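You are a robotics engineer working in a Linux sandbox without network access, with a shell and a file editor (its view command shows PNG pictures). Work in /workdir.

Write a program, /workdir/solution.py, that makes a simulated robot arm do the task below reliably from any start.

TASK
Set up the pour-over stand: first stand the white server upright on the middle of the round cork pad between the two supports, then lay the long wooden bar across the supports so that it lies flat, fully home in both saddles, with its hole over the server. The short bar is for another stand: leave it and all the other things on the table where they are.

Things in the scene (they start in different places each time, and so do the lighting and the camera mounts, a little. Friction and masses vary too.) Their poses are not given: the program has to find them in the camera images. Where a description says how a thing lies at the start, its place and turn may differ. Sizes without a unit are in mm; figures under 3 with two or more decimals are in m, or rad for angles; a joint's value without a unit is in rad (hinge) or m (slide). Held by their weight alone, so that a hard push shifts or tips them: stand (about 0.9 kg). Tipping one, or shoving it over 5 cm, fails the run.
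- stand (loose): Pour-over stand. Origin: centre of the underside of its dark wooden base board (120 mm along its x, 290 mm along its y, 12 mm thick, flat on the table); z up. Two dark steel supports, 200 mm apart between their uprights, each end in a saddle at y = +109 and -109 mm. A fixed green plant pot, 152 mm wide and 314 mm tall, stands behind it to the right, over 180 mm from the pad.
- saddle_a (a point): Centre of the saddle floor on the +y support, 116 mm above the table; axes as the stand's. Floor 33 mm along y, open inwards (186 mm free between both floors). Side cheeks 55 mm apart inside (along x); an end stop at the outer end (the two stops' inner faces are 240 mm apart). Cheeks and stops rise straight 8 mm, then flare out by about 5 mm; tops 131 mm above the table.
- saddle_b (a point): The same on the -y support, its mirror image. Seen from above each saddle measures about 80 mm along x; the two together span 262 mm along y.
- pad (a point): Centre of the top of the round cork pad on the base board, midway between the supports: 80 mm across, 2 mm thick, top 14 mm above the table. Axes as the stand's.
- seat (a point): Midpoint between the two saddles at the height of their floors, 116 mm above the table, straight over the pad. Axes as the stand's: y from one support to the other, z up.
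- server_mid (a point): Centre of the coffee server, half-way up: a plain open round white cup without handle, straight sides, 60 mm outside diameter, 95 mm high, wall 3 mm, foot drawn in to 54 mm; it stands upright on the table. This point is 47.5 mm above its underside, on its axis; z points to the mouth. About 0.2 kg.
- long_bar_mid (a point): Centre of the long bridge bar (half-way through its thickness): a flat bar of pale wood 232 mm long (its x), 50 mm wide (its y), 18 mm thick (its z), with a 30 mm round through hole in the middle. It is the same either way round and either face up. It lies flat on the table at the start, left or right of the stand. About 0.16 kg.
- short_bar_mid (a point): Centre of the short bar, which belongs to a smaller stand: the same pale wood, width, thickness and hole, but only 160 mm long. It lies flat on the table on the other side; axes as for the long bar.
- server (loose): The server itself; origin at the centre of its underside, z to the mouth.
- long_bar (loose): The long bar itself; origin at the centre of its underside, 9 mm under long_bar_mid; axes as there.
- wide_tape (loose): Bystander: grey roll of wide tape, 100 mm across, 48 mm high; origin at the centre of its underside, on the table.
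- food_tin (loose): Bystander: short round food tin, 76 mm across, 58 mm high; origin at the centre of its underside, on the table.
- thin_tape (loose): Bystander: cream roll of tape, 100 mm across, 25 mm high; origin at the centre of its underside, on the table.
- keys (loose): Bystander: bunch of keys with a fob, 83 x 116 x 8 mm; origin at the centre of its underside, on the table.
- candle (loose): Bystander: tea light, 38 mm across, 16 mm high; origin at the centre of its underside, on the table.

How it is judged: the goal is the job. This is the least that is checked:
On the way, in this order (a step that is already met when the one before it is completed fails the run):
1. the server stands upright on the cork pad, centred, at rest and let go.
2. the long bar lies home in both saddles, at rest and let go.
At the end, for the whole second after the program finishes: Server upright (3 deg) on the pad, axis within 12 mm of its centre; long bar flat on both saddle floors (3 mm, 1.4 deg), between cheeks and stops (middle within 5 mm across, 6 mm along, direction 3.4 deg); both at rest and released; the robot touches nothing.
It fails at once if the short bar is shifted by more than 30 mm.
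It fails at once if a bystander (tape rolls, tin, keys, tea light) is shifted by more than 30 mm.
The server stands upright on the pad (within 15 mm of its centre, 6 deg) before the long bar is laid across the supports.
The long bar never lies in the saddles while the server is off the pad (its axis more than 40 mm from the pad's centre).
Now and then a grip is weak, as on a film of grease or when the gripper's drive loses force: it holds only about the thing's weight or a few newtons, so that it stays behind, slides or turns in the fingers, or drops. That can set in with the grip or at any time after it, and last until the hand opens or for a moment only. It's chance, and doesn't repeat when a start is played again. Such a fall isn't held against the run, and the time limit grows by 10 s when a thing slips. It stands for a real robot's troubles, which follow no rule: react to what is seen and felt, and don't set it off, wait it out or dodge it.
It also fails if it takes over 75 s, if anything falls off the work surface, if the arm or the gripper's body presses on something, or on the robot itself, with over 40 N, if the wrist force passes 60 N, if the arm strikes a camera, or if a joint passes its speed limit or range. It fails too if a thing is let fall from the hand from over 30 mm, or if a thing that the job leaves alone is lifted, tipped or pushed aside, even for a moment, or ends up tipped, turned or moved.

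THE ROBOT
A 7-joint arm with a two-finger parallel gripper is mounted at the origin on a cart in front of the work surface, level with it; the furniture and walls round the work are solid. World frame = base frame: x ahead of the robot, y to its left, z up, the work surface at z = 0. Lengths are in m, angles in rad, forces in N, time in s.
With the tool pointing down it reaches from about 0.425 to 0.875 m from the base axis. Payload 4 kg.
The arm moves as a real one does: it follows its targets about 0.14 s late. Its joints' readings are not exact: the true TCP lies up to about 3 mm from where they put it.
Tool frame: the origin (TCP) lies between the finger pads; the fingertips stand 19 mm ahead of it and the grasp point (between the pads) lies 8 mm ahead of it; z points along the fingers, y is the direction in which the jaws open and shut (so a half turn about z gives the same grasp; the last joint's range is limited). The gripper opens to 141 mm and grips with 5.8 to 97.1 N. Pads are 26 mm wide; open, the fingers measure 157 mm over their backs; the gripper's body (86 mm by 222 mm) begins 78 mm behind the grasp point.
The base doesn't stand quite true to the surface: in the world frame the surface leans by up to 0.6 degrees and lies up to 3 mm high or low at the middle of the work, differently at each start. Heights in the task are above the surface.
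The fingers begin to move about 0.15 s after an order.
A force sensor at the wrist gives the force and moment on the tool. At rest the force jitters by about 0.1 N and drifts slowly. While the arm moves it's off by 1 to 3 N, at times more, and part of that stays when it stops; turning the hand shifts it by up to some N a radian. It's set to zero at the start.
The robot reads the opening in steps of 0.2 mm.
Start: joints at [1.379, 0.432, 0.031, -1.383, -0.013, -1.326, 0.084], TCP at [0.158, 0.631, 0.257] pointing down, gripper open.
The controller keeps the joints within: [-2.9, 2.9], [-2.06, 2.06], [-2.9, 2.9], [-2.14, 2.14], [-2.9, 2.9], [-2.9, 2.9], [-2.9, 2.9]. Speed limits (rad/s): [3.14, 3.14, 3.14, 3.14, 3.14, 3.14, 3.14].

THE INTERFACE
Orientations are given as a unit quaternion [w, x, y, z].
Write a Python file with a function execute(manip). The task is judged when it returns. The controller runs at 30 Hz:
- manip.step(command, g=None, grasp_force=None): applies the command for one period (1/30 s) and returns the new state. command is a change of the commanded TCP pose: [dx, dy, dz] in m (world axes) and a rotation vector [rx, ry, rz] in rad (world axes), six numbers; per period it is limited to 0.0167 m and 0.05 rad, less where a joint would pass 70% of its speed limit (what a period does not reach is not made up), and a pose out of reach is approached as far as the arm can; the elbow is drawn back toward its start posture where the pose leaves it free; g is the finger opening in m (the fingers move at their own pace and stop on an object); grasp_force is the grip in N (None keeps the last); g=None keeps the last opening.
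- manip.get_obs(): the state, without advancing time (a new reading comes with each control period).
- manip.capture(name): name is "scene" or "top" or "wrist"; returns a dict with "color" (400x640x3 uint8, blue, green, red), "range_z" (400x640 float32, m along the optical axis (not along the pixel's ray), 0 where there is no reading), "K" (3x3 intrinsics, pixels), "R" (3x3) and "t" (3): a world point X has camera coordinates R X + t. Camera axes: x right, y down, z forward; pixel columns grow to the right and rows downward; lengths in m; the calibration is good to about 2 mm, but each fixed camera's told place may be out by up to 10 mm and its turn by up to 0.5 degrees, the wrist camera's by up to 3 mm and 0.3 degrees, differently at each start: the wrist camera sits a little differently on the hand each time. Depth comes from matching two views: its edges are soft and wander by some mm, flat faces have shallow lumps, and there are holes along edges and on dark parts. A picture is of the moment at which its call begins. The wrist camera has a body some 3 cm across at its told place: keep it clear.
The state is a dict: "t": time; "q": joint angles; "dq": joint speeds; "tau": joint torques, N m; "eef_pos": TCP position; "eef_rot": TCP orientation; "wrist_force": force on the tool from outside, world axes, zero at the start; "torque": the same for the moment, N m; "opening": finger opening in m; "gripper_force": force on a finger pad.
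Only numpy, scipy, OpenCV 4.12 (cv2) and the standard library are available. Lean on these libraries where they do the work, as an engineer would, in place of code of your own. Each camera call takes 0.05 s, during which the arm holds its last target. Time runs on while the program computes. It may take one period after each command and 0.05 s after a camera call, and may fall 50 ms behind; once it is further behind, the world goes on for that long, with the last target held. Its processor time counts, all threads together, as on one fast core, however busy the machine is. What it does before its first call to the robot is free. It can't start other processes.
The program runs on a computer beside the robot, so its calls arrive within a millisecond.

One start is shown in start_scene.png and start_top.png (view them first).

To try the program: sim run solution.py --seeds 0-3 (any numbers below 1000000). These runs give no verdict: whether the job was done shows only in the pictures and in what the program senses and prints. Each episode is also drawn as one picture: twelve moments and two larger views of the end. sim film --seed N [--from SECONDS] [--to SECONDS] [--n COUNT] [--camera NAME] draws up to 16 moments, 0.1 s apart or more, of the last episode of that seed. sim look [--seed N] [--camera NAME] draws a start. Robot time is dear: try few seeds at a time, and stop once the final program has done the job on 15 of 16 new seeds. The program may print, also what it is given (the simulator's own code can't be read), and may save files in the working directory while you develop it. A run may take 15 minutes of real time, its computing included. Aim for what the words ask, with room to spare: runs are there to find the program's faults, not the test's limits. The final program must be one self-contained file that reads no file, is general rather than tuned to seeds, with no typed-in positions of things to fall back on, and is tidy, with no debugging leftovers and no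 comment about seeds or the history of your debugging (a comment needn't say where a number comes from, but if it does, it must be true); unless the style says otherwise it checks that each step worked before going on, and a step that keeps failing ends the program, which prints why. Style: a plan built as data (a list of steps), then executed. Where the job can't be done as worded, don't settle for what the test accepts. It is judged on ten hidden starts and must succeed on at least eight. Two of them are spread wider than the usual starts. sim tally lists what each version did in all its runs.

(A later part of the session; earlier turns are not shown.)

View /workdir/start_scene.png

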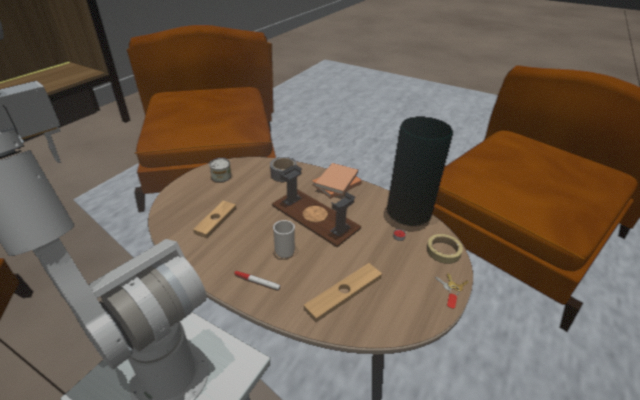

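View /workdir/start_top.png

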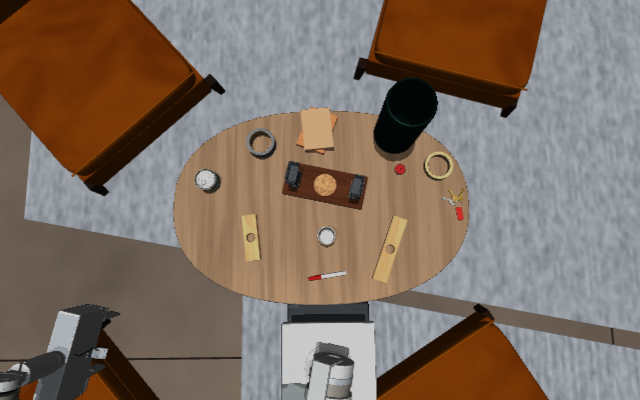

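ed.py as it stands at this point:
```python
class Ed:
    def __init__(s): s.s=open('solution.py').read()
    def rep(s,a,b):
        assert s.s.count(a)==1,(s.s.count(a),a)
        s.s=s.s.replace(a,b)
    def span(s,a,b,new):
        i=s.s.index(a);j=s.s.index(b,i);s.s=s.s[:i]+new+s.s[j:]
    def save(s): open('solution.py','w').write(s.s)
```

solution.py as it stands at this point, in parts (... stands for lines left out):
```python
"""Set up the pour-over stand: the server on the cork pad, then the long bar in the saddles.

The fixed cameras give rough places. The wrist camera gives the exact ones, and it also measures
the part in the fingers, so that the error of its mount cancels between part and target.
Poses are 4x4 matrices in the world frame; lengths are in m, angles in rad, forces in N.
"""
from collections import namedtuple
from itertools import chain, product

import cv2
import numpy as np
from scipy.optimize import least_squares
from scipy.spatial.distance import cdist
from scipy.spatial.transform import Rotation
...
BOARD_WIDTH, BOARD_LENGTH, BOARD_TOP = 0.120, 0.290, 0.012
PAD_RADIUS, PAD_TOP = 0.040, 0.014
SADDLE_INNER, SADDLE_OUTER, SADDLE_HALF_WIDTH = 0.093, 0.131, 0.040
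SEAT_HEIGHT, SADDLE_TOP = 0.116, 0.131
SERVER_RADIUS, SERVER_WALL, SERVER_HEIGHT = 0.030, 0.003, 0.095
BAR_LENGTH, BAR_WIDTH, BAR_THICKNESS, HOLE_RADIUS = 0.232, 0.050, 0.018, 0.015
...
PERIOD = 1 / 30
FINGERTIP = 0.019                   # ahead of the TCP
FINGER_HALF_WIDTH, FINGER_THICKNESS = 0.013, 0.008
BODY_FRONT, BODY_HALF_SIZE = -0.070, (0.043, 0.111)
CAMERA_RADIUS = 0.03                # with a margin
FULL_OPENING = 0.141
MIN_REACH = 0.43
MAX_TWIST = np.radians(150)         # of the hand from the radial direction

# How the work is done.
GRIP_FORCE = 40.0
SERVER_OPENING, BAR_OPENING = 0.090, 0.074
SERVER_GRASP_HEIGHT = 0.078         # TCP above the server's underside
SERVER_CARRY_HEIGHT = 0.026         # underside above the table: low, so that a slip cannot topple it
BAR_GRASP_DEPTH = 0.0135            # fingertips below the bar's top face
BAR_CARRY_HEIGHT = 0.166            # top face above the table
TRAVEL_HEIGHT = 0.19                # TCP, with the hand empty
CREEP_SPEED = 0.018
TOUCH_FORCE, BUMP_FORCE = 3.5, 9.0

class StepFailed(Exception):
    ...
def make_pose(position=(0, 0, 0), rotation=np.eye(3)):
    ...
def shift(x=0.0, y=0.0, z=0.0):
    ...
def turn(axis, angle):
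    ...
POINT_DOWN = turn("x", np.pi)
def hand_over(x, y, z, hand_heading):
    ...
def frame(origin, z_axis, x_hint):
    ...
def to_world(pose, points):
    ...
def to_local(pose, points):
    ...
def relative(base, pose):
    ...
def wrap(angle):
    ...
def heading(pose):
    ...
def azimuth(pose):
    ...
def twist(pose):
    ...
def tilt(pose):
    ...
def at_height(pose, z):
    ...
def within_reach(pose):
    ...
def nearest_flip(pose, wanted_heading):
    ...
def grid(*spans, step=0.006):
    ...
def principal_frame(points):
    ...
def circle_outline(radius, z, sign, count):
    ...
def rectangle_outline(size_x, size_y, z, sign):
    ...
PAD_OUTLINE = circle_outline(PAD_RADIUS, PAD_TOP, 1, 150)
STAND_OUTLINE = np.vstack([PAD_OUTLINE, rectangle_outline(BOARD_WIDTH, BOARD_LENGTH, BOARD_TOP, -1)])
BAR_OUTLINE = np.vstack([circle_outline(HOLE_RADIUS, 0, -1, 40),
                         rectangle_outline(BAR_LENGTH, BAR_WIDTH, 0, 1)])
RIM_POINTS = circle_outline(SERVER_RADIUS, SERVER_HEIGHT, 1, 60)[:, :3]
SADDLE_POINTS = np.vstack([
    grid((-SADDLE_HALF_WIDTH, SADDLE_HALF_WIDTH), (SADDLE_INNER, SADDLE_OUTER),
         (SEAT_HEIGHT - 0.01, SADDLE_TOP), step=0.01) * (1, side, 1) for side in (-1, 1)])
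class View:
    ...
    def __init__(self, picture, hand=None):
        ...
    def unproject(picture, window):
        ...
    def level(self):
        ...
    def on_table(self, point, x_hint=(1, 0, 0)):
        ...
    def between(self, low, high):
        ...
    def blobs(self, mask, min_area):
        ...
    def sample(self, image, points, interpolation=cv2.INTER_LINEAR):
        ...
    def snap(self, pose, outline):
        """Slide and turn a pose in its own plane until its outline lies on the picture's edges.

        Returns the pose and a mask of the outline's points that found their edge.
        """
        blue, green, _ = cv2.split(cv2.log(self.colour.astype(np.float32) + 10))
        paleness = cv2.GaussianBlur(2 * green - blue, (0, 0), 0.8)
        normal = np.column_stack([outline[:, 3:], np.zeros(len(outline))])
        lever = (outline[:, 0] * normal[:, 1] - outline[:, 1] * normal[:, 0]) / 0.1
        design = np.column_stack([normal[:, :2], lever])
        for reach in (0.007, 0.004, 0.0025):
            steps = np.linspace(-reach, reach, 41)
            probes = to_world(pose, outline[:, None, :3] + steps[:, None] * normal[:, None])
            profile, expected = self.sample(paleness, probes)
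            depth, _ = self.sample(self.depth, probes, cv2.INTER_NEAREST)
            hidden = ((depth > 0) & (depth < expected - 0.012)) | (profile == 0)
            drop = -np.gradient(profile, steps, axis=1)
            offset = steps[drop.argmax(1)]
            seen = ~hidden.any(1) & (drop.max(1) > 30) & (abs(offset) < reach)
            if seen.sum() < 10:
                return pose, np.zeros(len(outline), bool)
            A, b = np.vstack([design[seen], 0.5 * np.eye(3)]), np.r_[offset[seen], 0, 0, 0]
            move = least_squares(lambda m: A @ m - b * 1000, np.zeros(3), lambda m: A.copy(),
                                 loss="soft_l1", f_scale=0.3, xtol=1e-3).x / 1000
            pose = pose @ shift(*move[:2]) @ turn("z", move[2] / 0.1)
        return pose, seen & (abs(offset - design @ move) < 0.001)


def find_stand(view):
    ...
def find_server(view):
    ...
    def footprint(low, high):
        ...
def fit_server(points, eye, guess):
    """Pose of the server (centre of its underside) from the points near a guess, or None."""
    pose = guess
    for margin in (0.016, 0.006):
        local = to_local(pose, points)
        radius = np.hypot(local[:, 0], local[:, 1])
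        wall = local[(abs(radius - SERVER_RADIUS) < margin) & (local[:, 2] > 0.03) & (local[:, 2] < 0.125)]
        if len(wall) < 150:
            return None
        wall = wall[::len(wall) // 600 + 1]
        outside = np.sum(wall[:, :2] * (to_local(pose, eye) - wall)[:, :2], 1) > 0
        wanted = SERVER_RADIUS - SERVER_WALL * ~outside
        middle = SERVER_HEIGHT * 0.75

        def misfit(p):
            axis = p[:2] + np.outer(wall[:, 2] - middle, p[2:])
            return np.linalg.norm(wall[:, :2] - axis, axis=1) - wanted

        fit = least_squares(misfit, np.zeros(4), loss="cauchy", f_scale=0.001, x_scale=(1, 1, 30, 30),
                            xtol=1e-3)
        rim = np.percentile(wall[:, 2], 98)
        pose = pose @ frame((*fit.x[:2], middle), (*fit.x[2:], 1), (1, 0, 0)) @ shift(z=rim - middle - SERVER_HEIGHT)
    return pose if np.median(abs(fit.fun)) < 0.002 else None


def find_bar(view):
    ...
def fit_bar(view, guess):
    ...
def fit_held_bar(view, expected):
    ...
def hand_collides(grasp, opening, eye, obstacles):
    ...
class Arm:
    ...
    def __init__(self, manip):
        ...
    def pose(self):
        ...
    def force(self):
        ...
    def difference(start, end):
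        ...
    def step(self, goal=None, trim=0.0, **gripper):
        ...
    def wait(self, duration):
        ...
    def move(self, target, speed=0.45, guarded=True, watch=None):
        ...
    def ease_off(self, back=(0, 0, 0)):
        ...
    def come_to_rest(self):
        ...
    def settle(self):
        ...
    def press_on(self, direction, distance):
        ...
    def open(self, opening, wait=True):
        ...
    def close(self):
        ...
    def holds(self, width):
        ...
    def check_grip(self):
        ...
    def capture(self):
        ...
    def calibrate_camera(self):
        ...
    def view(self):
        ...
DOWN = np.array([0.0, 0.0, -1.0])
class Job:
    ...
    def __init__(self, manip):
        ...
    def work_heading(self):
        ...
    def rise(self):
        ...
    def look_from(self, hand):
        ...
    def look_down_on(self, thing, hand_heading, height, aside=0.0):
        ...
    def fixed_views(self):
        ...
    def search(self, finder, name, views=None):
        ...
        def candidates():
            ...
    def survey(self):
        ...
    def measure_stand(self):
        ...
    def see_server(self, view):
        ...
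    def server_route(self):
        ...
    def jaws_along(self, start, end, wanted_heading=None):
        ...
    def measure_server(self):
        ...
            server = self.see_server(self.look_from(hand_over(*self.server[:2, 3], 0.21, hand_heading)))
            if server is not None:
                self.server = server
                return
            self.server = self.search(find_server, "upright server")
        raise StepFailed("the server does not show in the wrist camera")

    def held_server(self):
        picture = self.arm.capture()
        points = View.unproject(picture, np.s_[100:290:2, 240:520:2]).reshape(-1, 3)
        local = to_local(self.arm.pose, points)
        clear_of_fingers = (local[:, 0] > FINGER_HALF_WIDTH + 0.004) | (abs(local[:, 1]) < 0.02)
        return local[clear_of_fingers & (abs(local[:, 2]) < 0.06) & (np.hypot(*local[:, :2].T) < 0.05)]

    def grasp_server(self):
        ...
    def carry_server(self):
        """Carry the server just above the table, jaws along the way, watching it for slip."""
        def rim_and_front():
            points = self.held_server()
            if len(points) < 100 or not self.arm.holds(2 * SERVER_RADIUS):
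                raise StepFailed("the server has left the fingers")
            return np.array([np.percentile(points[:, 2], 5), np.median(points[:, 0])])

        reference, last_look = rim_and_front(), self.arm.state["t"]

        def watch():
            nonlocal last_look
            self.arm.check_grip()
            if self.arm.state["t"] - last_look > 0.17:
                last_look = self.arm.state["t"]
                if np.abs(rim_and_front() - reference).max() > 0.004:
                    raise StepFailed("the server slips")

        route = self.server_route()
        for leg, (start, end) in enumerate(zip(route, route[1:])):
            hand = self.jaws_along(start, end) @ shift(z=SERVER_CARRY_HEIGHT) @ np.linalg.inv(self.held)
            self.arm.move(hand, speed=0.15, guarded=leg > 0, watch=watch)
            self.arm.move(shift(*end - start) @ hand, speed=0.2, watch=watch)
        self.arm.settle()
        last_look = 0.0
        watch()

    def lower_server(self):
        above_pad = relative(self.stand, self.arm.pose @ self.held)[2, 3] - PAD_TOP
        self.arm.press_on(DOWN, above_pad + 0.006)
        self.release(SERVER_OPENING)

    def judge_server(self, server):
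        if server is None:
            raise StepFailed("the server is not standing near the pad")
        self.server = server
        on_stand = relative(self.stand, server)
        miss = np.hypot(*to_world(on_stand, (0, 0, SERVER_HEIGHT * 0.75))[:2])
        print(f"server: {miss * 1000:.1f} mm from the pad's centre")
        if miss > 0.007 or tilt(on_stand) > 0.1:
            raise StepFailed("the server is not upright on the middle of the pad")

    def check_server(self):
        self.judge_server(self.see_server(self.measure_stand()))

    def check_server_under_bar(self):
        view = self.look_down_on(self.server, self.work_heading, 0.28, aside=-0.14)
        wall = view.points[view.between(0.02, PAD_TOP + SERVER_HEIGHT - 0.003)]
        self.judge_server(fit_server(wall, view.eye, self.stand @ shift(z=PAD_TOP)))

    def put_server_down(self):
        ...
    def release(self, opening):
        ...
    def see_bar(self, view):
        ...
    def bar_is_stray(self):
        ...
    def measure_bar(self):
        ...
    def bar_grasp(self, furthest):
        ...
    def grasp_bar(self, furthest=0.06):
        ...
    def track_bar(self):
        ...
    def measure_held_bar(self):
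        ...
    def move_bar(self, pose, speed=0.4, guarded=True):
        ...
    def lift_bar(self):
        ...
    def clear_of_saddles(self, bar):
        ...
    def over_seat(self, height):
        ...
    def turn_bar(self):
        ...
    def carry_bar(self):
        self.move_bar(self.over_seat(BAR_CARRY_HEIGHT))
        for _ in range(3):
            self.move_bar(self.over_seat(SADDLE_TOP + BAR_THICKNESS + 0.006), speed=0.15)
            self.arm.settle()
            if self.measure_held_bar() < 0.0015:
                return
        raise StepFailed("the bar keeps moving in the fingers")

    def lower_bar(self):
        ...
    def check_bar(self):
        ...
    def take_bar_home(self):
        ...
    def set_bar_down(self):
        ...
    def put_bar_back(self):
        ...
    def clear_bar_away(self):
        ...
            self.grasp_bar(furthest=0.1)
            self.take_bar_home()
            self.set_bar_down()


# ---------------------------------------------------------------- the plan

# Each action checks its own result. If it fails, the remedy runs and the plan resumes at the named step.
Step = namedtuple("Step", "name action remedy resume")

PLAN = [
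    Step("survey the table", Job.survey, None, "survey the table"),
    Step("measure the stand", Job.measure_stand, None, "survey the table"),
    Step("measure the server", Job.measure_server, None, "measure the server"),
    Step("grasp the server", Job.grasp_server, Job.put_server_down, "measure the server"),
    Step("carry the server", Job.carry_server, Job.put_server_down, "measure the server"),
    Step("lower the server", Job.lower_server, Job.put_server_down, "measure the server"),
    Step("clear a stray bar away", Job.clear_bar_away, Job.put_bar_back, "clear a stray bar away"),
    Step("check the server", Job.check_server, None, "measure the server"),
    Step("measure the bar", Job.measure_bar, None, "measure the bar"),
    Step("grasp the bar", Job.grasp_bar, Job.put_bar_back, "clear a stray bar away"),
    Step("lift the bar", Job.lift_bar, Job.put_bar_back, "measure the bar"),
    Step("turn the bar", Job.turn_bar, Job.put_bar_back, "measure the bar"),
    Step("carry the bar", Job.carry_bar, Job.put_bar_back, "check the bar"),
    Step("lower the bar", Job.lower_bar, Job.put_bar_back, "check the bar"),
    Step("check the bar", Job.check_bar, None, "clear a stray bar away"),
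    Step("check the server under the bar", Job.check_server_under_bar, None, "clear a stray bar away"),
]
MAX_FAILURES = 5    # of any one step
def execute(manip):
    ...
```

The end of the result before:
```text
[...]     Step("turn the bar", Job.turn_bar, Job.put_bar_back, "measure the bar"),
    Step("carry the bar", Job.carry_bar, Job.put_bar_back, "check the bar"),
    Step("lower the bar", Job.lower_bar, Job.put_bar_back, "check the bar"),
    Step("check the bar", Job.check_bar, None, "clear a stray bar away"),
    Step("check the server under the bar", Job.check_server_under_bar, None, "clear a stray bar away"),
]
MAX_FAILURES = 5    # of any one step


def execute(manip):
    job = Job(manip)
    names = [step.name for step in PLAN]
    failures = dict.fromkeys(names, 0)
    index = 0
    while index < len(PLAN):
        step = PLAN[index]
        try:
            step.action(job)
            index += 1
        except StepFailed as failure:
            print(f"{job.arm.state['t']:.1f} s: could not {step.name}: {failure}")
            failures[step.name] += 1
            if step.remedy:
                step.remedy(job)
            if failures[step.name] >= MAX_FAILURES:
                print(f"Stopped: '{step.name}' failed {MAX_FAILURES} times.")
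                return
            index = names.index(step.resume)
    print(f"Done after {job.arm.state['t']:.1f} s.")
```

```bash
cd /workdir; python3 - <<'E'
from ed import Ed
e=Ed()
e.rep("low, so that a slip cannot topple it","low, to keep any fall short")
e.rep('''The fixed cameras give rough places. The wrist camera gives the exact ones, and it also measures
the part in the fingers, so that the error of its mount cancels between part and target.
''','''The fixed cameras give rough places. The wrist camera gives the exact ones, and it also measures
the part in the fingers, so that the error of its mount cancels between part and target.
The plan is the list PLAN at the end; a part that slips is put down or found, and taken anew.
''')
e.rep('''        pose = pose @ frame((*fit.x[:2], middle), (*fit.x[2:], 1), (1, 0, 0)) @ shift(z=rim - middle - SERVER_HEIGHT)
''','''        on_axis = frame((*fit.x[:2], middle), (*fit.x[2:], 1), (1, 0, 0))
        pose = pose @ on_axis @ shift(z=rim - middle - SERVER_HEIGHT)
''')
e.rep('''            A, b = np.vstack([design[seen]''','''            # Solved in mm; the three added rows hold still any direction that no edge fixes.
            A, b = np.vstack([design[seen]''')
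e.rep('''    def held_server(self):
''','''    def held_server(self):
        """The points of the server's wall between the fingers, in the hand's frame."""
''')
e.span("        def watch():","        route = self.server_route()\n        for leg",'''        def look():
            nonlocal last_look
            last_look = self.arm.state["t"]
            if np.abs(rim_and_front() - reference).max() > 0.004:
                raise StepFailed("the server slips")

        def watch():
            self.arm.check_grip()
            if self.arm.state["t"] - last_look > 0.17:
                look()

''')
e.rep("        last_look = 0.0\n        watch()\n","        look()\n")
e.rep("def judge_server(self, server):","def judge_server(self, server, tolerance):")
e.rep("miss > 0.007","miss > tolerance")
e.rep("self.see_server(self.measure_stand()))","self.see_server(self.measure_stand()), 0.006)")
e.rep("self.stand @ shift(z=PAD_TOP)))","self.stand @ shift(z=PAD_TOP)), 0.009)")
e.rep('''        self.move_bar(self.over_seat(BAR_CARRY_HEIGHT))
''','''        """Bring the bar to just over the saddles, allowing for how it now sits in the fingers."""
        self.move_bar(self.over_seat(BAR_CARRY_HEIGHT))
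        self.measure_held_bar()
''')
e.rep("# Each action checks its own result. If it fails, the remedy runs and the plan resumes at the named step.","# A step that finds something wrong raises StepFailed: its remedy runs and the plan resumes at the named step.")
e.save()
E
awk 'length>115' solution.py; sim run solution.py --seeds 100-107
```

```text
        return self.look_from(hand_over(*thing[:2, 3], height, hand_heading) @ shift(0.07 * distance - x, aside - y))
seed 100: ran (37.2 s)
  peaks (forces smoothed over 0.04 s; joint_speed as a share of its limit): {'wrist_N': 14.09, 'joint_speed': 0.44}
  printed:
    server: 2.2 mm from the pad's centre
    bar: 1.1 mm along, 0.0 mm across, higher end -0.2 mm over its seat
    server: 2.1 mm from the pad's centre
    Done after 35.9 s.
seed 101: ran (35.22 s)
  peaks (forces smoothed over 0.04 s; joint_speed as a share of its limit): {'wrist_N': 6.96, 'joint_speed': 0.65}
  printed:
    server: 1.8 mm from the pad's centre
    bar: 0.4 mm along, 0.2 mm across, higher end -0.7 mm over its seat
    server: 0.8 mm from the pad's centre
    Done after 33.9 s.
seed 102: ran (44.98 s, 0.05 s of it while the program computed)
  peaks (forces smoothed over 0.04 s; joint_speed as a share of its limit): {'wrist_N': 14.64, 'joint_speed': 0.56}
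  printed:
    server: 1.5 mm from the pad's centre
    24.0 s: could not turn the bar: the bar has slipped out of place in the fingers
    bar: 1.9 mm along, -0.8 mm across, higher end 0.4 mm over its seat
    server: 1.2 mm from the pad's centre
    Done after 43.6 s.
seed 103: ran (33.17 s)
  peaks (forces smoothed over 0.04 s; joint_speed as a share of its limit): {'wrist_N': 9.96, 'joint_speed': 0.38}
  printed:
    server: 1.9 mm from the pad's centre
    bar: 0.5 mm along, -1.1 mm across, higher end -0.4 mm over its seat
    server: 1.3 mm from the pad's centre
    Done after 31.8 s.
seed 104: ran (34.08 s)
  peaks (forces smoothed over 0.04 s; joint_speed as a share of its limit): {'wrist_N': 10.75, 'joint_speed': 0.4}
  printed:
    server: 2.4 mm from the pad's centre
    bar: 0.9 mm along, -0.5 mm across, higher end -0.5 mm over its seat
    server: 1.9 mm from the pad's centre
    Done after 32.7 s.
seed 105: ran (36.28 s)
  peaks (forces smoothed over 0.04 s; joint_speed as a share of its limit): {'wrist_N': 11.07, 'joint_speed': 0.48}
  printed:
    server: 1.0 mm from the pad's centre
    bar: 0.9 mm along, 0.5 mm across, higher end 0.1 mm over its seat
    server: 1.5 mm from the pad's centre
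    Done after 34.9 s.
seed 106: ran (33.82 s)
  peaks (forces smoothed over 0.04 s; joint_speed as a share of its limit): {'wrist_N': 8.3, 'joint_speed': 0.41}
  printed:
    server: 2.0 mm from the pad's centre
    bar: 0.3 mm along, 0.8 mm across, higher end 0.2 mm over its seat
    server: 0.8 mm from the pad's centre
    Done after 32.5 s.
seed 107: ran (43.85 s)
  peaks (forces smoothed over 0.04 s; joint_speed as a share of its limit): {'wrist_N': 11.02, 'joint_speed': 0.45}
  printed:
    server: 0.5 mm from the pad's centre
    bar: 0.4 mm along, 0.6 mm across, higher end -0.0 mm over its seat
    server: 0.9 mm from the pad's centre
    Done after 42.5 s.
seed 100 drawn, picture: /workdir/pics/film_35_100.png
seed 101 drawn, picture: /workdir/pics/film_35_101.png
seed 102 drawn, picture: /workdir/pics/film_35_102.png
seed 103 drawn, picture: /workdir/pics/film_35_103.png
seed 104 drawn, picture: /workdir/pics/film_35_104.png
seed 105 drawn, picture: /workdir/pics/film_35_105.png
seed 106 drawn, picture: /workdir/pics/film_35_106.png
seed 107 drawn, picture: /workdir/pics/film_35_107.png
8 run
```

```bash
cd /workdir; sim film --seed 102 --from 22 --to 25 --n 12 --camera wrist; python3 -c "
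import cv2,numpy as np
I=[cv2.resize(cv2.imread(f'pics/film_35_{s}.png')[675:],None,fx=.7,fy=.7) for s in range(100,108)]
cv2.imwrite('d/m.png',np.vstack([np.hstack(I[i:i+2]) for i in (0,2,4,6)]))"
```

View /workdir/pics/part_6_102.png

View /workdir/pics/film_35_107.png

View /workdir/d/m.png

```text
picture: /workdir/pics/part_6_102.png
```

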